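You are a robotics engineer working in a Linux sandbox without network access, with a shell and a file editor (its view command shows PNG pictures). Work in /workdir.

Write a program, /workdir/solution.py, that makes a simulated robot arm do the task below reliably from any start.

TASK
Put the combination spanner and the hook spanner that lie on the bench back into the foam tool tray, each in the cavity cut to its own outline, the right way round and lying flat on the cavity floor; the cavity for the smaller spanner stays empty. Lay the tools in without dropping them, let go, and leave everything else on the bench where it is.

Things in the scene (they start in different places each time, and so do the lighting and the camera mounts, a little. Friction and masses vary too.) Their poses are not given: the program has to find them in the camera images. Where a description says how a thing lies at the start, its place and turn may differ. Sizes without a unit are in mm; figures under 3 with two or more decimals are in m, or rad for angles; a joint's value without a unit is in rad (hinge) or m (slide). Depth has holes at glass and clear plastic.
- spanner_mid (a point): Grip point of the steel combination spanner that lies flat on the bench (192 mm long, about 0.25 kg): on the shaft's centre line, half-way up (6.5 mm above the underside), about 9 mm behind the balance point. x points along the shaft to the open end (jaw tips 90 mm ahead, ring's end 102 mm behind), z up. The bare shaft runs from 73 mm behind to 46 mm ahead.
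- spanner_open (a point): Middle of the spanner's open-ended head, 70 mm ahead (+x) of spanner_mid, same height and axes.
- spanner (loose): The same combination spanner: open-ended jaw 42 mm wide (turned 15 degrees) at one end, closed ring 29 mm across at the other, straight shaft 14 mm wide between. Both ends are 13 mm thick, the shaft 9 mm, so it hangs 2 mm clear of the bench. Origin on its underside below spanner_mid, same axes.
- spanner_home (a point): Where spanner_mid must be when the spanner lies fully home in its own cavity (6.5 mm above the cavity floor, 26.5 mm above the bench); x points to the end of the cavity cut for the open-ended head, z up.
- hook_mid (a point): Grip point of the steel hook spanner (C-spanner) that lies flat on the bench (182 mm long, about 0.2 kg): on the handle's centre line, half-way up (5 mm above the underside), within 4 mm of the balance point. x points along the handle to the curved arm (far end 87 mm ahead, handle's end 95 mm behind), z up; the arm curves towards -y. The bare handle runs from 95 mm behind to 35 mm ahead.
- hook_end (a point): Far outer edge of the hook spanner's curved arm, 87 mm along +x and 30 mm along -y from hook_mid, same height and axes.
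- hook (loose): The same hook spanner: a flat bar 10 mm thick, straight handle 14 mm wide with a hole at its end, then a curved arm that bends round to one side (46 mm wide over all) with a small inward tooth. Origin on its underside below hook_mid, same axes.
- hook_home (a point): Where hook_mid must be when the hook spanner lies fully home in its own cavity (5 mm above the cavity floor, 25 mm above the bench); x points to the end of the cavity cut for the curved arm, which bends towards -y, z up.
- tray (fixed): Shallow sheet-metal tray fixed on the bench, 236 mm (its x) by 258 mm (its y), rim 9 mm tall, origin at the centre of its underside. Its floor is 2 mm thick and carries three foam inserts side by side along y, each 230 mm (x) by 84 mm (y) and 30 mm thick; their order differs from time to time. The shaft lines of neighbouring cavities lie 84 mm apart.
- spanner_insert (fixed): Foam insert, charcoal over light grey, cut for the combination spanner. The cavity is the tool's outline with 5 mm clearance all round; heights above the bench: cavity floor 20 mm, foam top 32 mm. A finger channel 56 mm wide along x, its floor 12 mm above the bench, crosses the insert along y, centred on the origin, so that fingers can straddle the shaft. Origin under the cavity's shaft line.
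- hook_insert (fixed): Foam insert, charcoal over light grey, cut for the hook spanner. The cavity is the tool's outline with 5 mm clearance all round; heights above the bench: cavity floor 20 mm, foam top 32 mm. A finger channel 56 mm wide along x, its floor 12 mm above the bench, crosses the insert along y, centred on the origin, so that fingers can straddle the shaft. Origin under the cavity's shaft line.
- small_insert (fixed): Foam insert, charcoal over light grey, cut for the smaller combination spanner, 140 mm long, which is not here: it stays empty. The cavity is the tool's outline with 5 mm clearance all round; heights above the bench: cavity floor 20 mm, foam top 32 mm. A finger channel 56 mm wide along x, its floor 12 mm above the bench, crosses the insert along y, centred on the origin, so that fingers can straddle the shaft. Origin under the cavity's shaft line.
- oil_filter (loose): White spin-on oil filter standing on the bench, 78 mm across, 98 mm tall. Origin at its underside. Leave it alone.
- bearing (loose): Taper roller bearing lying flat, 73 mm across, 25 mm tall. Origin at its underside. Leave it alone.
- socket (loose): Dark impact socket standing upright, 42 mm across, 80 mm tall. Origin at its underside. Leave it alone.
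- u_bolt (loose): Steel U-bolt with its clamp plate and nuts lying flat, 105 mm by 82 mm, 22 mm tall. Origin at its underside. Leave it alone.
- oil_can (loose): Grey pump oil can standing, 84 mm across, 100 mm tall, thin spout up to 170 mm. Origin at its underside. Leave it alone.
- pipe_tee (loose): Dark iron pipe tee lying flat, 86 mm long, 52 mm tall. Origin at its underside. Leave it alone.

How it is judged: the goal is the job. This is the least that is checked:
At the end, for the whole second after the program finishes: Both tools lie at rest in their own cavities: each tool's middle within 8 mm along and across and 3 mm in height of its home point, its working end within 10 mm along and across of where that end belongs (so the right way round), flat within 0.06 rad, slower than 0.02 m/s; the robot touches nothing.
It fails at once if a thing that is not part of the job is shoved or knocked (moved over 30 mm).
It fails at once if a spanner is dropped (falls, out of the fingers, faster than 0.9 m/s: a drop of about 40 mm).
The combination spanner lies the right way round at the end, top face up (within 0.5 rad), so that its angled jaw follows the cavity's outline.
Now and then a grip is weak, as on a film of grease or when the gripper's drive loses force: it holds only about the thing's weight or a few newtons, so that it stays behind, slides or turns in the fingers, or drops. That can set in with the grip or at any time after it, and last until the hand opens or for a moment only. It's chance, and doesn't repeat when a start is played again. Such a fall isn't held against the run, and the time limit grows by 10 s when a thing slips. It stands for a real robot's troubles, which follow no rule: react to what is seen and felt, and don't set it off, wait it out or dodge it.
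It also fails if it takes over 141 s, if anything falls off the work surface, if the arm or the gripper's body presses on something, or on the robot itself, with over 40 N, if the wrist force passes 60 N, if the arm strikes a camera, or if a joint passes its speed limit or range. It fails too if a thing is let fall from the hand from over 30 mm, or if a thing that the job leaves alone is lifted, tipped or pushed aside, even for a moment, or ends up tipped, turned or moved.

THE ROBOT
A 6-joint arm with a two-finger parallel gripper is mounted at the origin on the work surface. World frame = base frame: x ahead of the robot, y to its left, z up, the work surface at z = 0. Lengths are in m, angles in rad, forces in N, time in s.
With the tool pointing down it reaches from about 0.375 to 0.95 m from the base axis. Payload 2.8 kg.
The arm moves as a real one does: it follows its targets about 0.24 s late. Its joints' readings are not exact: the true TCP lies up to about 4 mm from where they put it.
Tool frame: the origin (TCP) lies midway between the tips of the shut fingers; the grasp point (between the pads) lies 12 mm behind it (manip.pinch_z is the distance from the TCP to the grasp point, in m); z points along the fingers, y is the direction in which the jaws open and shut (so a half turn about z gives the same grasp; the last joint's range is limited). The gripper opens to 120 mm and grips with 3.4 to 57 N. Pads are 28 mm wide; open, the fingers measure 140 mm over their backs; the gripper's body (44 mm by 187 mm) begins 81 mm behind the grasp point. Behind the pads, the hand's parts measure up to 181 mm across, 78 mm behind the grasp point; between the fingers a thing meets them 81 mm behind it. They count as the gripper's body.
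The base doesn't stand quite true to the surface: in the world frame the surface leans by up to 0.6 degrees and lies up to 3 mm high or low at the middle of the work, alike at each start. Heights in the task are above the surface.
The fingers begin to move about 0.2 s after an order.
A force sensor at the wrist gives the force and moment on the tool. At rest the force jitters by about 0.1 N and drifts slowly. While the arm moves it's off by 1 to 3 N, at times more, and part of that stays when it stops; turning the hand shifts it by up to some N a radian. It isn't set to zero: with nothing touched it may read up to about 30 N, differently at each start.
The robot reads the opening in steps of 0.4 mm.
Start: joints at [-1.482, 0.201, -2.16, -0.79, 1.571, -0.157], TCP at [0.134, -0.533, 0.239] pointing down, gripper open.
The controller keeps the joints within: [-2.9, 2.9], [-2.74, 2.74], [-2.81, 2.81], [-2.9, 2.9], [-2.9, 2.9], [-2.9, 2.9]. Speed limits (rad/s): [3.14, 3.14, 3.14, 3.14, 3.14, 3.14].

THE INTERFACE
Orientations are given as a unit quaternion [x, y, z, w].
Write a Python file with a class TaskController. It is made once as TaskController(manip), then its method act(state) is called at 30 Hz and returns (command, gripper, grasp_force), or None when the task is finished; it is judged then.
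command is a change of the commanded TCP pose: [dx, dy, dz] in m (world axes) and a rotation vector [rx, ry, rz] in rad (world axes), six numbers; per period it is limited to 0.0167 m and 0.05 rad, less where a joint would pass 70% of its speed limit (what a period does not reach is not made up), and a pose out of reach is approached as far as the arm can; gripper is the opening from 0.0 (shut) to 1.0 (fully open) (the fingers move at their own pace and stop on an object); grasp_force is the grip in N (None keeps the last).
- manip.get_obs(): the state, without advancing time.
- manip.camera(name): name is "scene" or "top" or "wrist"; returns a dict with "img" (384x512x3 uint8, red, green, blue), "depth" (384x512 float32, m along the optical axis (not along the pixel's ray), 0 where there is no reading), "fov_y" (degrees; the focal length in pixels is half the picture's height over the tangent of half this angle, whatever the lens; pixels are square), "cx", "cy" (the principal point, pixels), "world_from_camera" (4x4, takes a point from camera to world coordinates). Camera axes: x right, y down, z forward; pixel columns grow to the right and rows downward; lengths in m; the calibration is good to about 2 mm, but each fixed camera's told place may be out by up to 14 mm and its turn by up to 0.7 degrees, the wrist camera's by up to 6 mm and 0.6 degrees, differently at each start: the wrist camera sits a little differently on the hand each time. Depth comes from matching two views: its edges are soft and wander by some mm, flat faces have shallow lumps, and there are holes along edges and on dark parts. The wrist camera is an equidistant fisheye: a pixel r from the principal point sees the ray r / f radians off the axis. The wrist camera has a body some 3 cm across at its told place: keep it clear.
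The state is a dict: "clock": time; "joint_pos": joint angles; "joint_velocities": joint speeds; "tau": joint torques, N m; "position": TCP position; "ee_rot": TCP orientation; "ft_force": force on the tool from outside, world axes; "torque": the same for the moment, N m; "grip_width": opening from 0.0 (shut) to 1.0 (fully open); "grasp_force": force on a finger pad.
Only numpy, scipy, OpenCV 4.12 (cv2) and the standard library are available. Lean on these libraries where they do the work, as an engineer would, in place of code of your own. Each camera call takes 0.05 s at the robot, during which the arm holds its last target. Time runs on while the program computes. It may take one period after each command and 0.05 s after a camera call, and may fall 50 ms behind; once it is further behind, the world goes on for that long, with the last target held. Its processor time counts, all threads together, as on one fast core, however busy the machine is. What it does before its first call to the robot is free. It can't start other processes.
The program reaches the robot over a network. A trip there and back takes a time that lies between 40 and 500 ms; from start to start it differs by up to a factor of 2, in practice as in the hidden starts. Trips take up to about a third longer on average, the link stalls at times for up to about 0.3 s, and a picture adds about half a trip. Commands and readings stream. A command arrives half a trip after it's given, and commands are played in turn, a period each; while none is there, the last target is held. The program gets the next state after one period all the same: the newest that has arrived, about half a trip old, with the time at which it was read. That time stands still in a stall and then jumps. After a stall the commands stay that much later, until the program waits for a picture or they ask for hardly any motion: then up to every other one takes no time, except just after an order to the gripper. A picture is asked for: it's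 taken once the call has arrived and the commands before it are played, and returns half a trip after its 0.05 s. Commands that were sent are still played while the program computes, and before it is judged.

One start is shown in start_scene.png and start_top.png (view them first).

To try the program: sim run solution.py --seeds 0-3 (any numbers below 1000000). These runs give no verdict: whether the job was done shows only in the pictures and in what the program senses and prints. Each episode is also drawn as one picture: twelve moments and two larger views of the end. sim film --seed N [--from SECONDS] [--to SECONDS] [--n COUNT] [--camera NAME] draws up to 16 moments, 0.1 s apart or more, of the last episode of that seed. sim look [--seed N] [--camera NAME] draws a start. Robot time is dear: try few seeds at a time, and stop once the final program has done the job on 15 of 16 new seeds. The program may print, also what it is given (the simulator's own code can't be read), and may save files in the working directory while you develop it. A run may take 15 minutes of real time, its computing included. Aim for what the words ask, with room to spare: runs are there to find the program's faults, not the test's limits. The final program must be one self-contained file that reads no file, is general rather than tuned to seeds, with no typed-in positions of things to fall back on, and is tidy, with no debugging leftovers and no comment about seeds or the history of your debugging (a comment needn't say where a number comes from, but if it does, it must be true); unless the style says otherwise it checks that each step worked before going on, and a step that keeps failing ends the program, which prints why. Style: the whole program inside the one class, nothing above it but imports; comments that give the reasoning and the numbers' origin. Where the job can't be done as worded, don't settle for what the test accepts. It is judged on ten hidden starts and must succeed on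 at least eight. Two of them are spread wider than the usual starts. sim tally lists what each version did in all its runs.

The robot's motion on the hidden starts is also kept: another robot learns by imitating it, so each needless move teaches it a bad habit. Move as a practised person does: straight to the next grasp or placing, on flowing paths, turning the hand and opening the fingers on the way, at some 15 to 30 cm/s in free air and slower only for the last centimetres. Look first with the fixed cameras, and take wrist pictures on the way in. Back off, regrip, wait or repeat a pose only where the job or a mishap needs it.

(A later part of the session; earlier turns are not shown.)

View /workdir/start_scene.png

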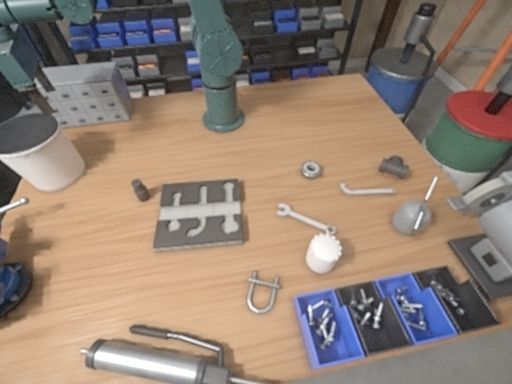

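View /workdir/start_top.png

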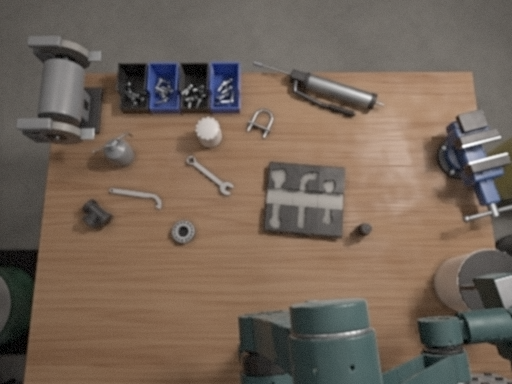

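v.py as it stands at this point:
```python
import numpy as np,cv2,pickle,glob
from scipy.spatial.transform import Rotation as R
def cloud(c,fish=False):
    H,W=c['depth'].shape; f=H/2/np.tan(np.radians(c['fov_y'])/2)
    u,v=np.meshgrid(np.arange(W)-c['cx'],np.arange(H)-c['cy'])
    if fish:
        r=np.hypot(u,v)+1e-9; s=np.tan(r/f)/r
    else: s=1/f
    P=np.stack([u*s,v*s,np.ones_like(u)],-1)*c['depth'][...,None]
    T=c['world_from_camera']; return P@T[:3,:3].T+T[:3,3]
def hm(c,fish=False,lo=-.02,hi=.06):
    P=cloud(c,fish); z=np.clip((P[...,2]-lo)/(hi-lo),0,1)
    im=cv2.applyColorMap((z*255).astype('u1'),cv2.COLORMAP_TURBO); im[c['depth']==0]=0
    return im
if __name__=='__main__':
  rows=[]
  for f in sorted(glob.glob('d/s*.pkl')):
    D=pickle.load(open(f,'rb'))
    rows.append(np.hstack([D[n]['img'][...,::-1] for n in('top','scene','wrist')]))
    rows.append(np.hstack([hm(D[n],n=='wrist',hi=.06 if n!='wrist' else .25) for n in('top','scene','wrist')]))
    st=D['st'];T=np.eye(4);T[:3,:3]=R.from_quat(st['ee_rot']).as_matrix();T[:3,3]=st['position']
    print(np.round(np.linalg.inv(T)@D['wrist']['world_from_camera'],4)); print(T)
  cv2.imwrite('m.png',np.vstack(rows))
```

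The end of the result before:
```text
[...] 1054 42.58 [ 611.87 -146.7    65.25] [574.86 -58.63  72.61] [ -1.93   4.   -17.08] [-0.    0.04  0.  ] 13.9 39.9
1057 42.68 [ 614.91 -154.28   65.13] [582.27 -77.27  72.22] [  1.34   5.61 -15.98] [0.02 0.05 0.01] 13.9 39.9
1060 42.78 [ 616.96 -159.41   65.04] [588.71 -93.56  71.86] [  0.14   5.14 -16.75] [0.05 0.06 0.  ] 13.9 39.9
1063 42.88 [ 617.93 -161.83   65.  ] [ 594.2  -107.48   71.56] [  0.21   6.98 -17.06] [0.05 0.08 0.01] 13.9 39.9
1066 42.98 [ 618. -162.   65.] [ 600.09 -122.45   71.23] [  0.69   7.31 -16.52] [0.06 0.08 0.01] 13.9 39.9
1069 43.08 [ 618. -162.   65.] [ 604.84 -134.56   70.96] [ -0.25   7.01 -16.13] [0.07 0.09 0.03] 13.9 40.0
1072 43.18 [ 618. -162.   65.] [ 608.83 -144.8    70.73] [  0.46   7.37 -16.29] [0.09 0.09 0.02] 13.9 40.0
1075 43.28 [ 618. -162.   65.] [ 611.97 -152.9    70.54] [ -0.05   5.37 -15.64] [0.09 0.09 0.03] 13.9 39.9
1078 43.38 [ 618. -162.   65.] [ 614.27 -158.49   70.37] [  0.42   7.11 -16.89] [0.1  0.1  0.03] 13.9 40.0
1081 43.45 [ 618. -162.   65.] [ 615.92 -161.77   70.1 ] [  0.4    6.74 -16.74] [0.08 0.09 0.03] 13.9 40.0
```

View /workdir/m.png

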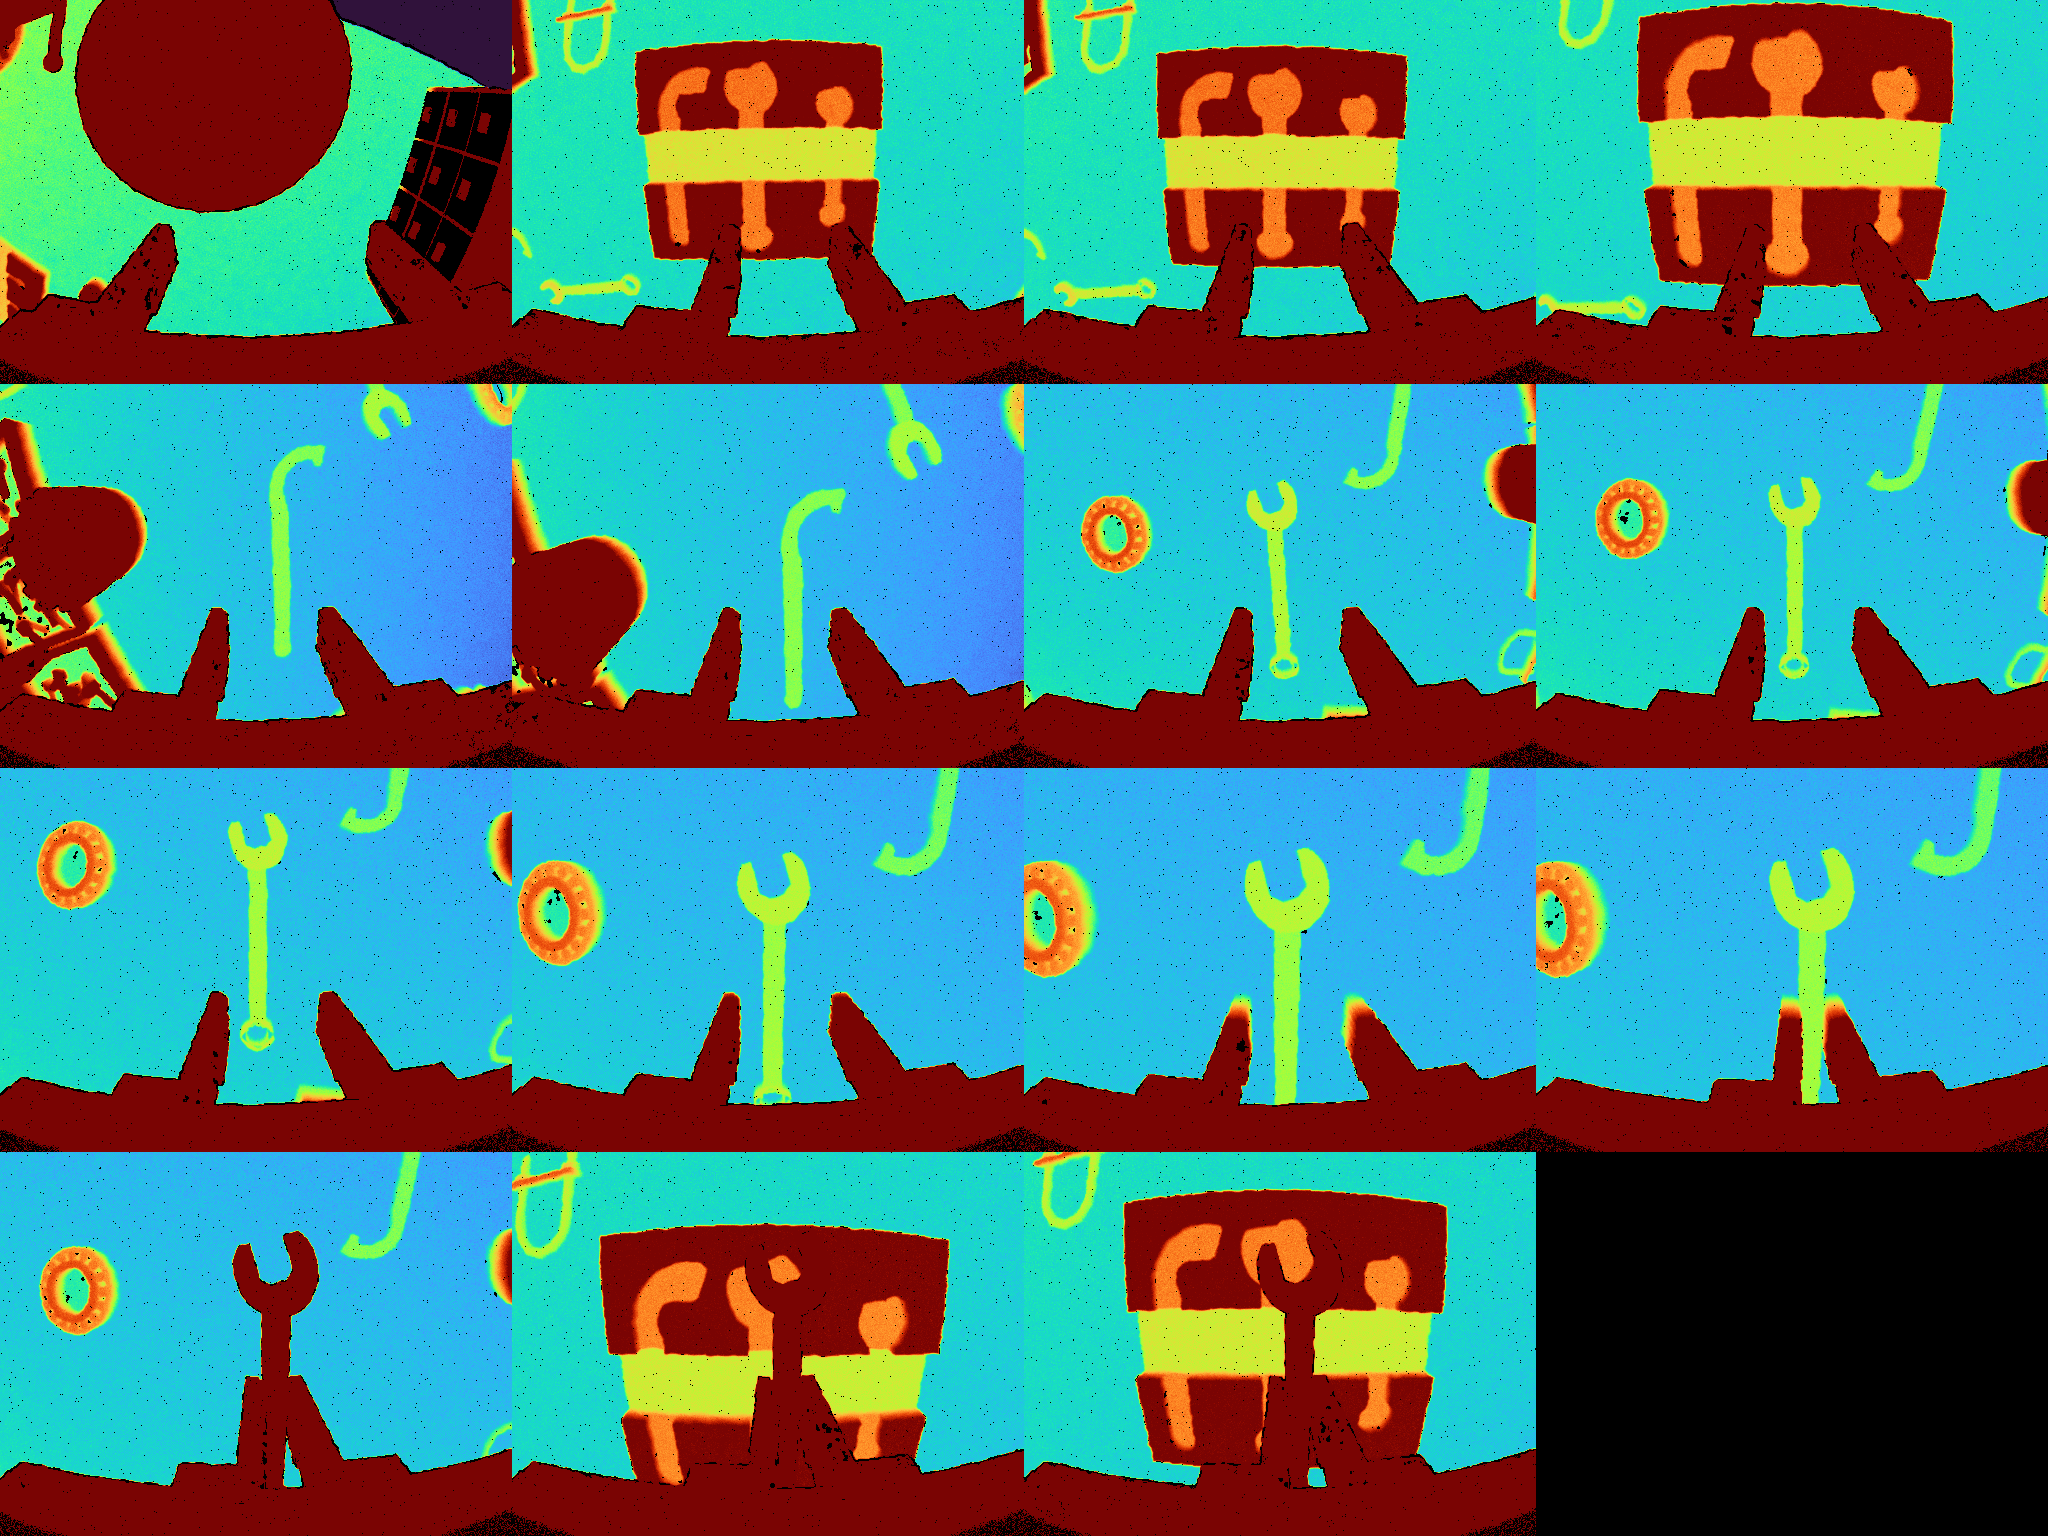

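```bash
cd /workdir; cat > v5.py <<'E'
from v import *
np.set_printoptions(precision=2,suppress=True,linewidth=200)
L,P=pickle.load(open('d/ex0.pkl','rb'))
def plane(c,p):
    W=cloud(c,True); m=(c['depth']>0)&(abs(W[...,2]-.007)<.012)&(np.linalg.norm(W[...,:2]-p[:2],axis=-1)<.25);Q=W[m]
    for it in range(5):
        A=np.c_[Q[:,:2],np.ones(len(Q))];pl=np.linalg.lstsq(A,Q[:,2],rcond=None)[0];r=Q[:,2]-A@pl;Q=Q[abs(r)<2.5*r.std()]
    return pl,W[...,2]-W[...,:2]@pl[:2]-pl[2]
def ort(c,p,yaw,lev,hx,hy,res):
    pl,h=plane(c,np.array(p))
    a,b=np.meshgrid(np.arange(-hx,hx,res),np.arange(hy,-hy,-res))
    X=p[0]+a*np.cos(yaw)-b*np.sin(yaw);Y=p[1]+a*np.sin(yaw)+b*np.cos(yaw)
    Q=np.stack([X,Y,X*pl[0]+Y*pl[1]+pl[2]+lev],-1);T=c['world_from_camera'];q=(Q-T[:3,3])@T[:3,:3]
    f=192/np.tan(np.radians(c['fov_y'])/2);r=np.hypot(q[...,0],q[...,1]);s=f*np.arctan2(r,q[...,2])/r
    u,v=(q[...,0]*s+c['cx']).astype('f4'),(q[...,1]*s+c['cy']).astype('f4')
    im=cv2.remap(c['img'][...,::-1],u,v,cv2.INTER_CUBIC)
    g=im.copy()
    for k in np.arange(-14,15):
        col=(0,0,255) if k==0 else (255,255,0) if k%5==0 else (255,0,0)
        x=int(round((k*.01+hx)/res));y=int(round((hy-k*.01)/res))
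        cv2.line(g,(x,0),(x,5000),col,1);cv2.line(g,(0,y),(5000,y),col,1)
    return cv2.addWeighted(im,.7,g,.3,0)
if __name__=='__main__':
  a=ort(P['sp7b'],(.492,.142),1.53,.013,.12,.04,1/7000);b=ort(P['hook8b'],(.622,.296),-1.92,.010,.12,.055,1/7000)
  cv2.imwrite('m.png',np.vstack([a,b]))
  cv2.imwrite('m2.png',ort(P['tray9'],(.618,-.162),-.23,.032,.14,.15,1/5000))
  for n,c in P.items():
    X=np.eye(4);X[:3,:3]=[[.001,-.9618,-.2739],[1,.0012,-.0005],[.0008,-.2739,.9618]];X[:3,3]=[.07749,-.01037,-.16289]
    Q=cloud(dict(c,world_from_camera=X),True)[c['depth']>0]*1e3;w=c['st']['grip_width']*60
    out=[]
    for sg in(-1,1):
        F=Q[(abs(Q[:,0])<22)&(abs(sg*Q[:,1]-w-5)<12)&(Q[:,2]>-60)&(Q[:,2]<12)]
        xf=np.percentile(F[F[:,2]<-10][:,0],90); pad=F[(F[:,0]<xf-6)&(F[:,2]>-20)&(F[:,2]<-7)]
        yi=np.median(pad[:,1]) if len(pad) else np.nan
        G=F[F[:,2]>-25]
        out+=[xf,yi-sg*w,*np.percentile(G[:,2],[90,97,99]),len(G)]
    print(f'{n:10s}',np.array(out))
E
python3 v5.py
```

View /workdir/m.png

View /workdir/m2.png

```bash
cd /workdir; mkdir -p looks; time (for s in $(seq 100 139); do f=$(sim look --seed $s --camera top | awk '{print $2}'); mv $f looks/$s.png; done); python3 -c "
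import cv2,numpy as np
I=[cv2.imread(f'looks/{i}.png')[60:290,60:420] for i in range(100,140)]
cv2.imwrite('m3.png',np.vstack([np.hstack(I[k:k+5]) for k in range(0,40,5)]))"
```

View /workdir/m3.png

```text
start      [ 11.48   2.1   -8.08  -2.11   2.31 560.    11.83   2.17  -6.98  -0.21   4.28 739.  ]
tray16m    [ 11.74   1.48  -4.05   3.84   5.86 346.    11.78   2.1   -5.11   3.7    8.73 556.  ]
tray16     [ 11.68   1.74  -2.83   1.87   5.26 317.    11.73   2.22  -5.72   2.     8.64 557.  ]
tray9      [ 11.76   1.72  -3.95   1.99   5.31 376.    11.83   1.98  -4.99   2.29   7.31 586.  ]
hook8b     [ 11.73   1.68  -4.38   2.53   6.71 371.    11.81   2.24  -4.65   3.84   5.59 572.  ]
hook5      [ 11.73   1.85  -3.83   4.32   6.28 401.    11.81   2.22  -5.33   2.13   8.02 586.  ]
sp10m      [ 11.67   1.81  -3.45   5.07   7.59 376.    11.79   2.1   -5.54   3.75   7.35 584.  ]
sp10       [ 11.63   1.57  -3.4    5.18   8.43 380.    11.74   2.15  -5.86   1.93   6.03 587.  ]
sp7b       [ 11.66   1.74  -4.5    4.1    9.44 390.    11.71   2.13  -5.55   2.34   8.36 597.  ]
sp2        [ 11.67   1.84   0.43   8.68  11.23 450.    11.77   2.17  -2.19   6.56  11.2  643.  ]
touch      [  11.71    1.94   -2.4    -2.02   -1.76 1874.     11.75    2.05   -1.71   -1.26   -0.98 2128.  ]
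grip       [  12.23    5.45   -2.27   -1.83   -1.54 1986.     12.37   -2.19   -2.29   -1.69   -1.33 1981.  ]
held       [  12.27    5.63   -8.18    1.4     8.2   758.     12.31   -2.22  -12.28   -6.54   -1.3  1470.  ]
heldtray   [  12.39    5.61   -8.28   -0.23    7.14  767.     12.36   -2.16  -12.18   -5.57    0.84 1491.  ]
heldtray2  [  12.27    5.7    -8.5     1.      7.25  741.     12.35   -2.31  -12.13   -6.83   -1.17 1480.  ]
```

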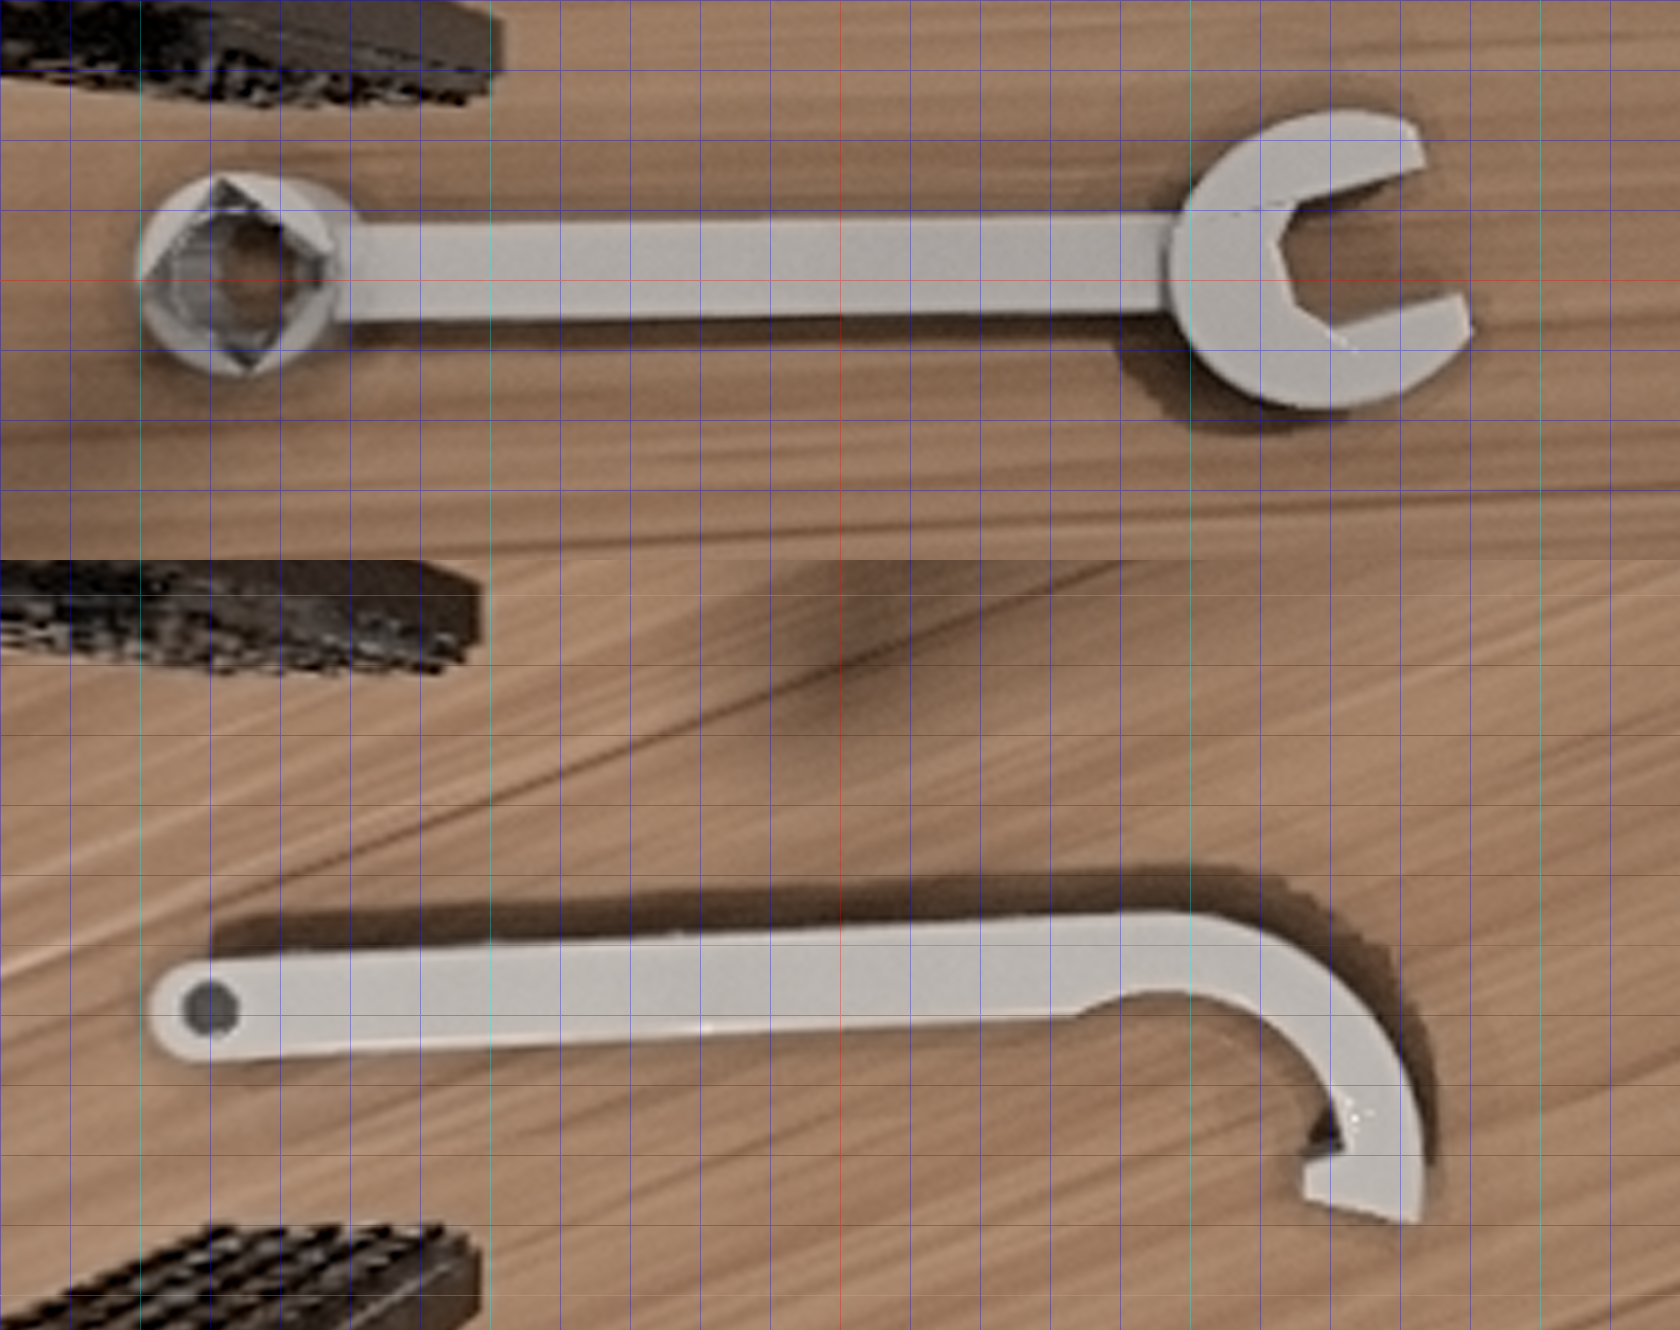

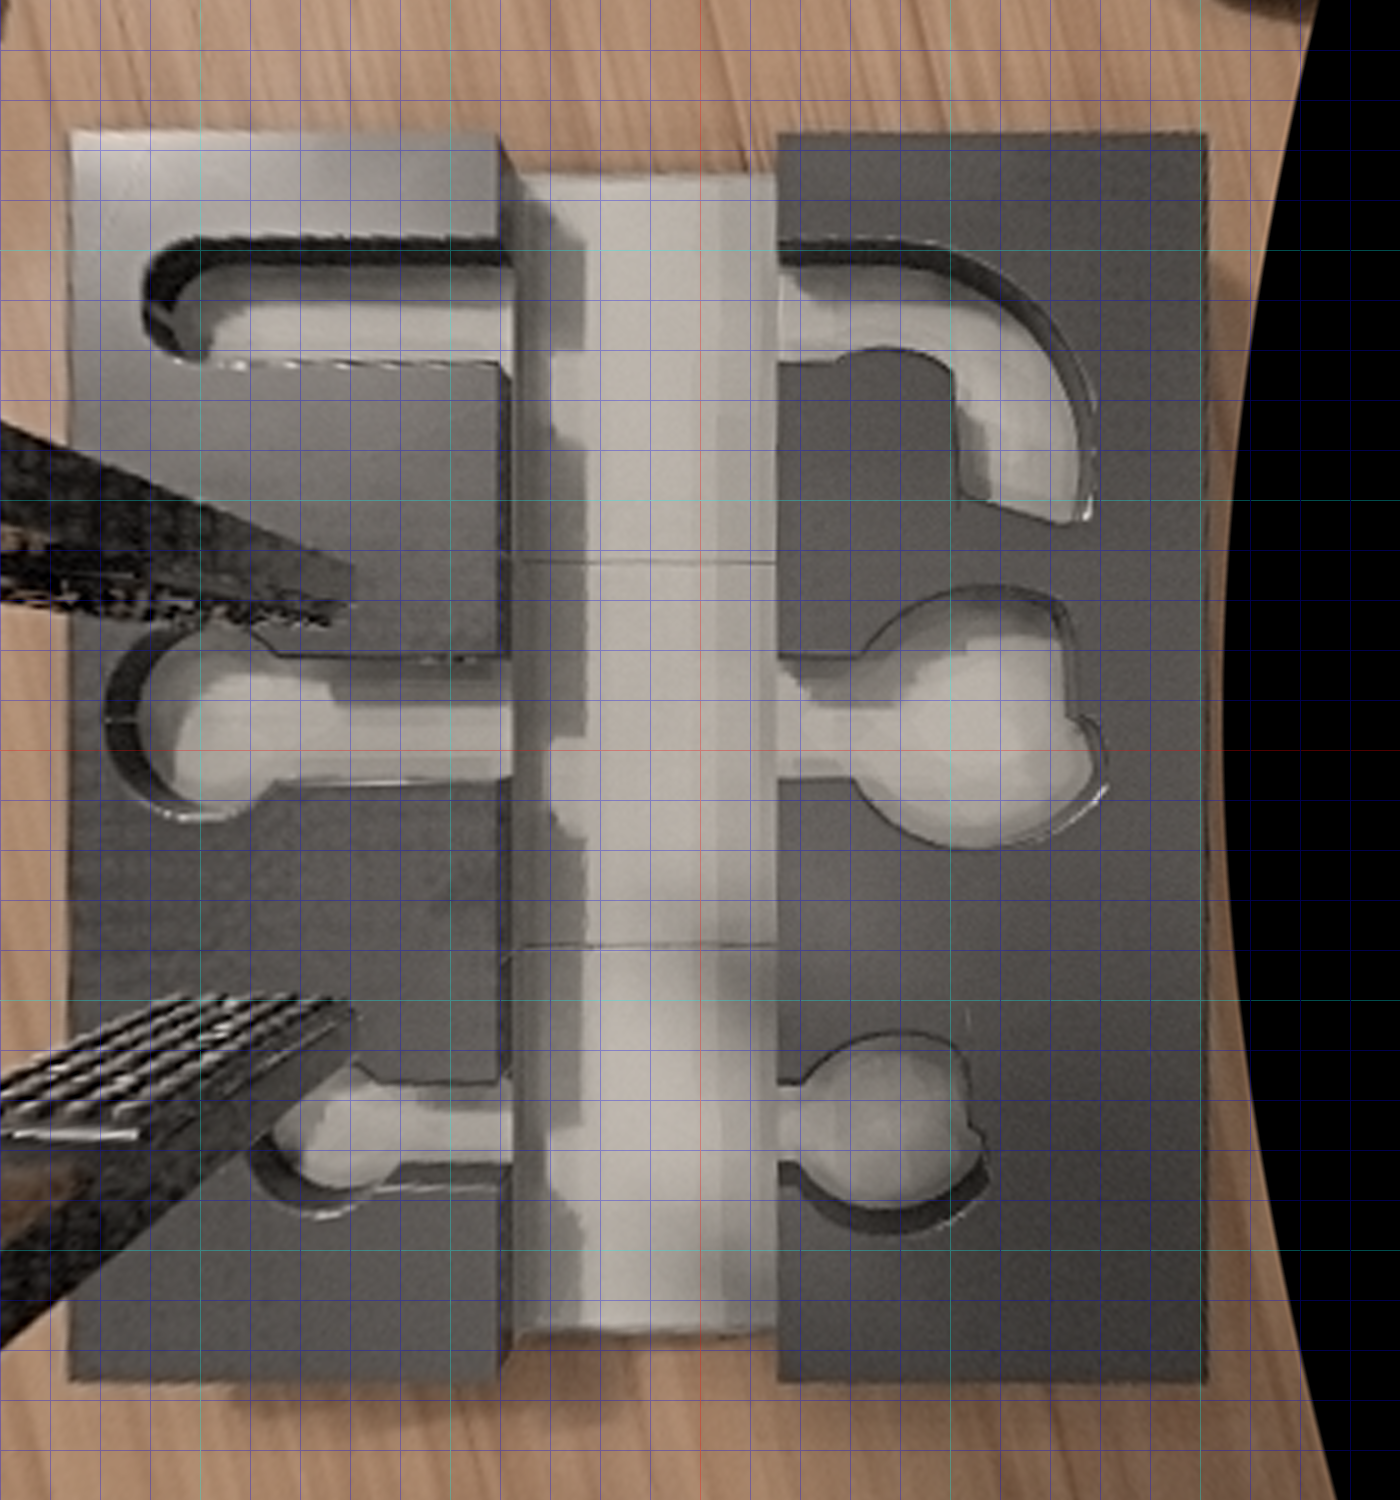

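```text

real	1m19.309s
user	0m1.130s
sys	0m0.361s
```

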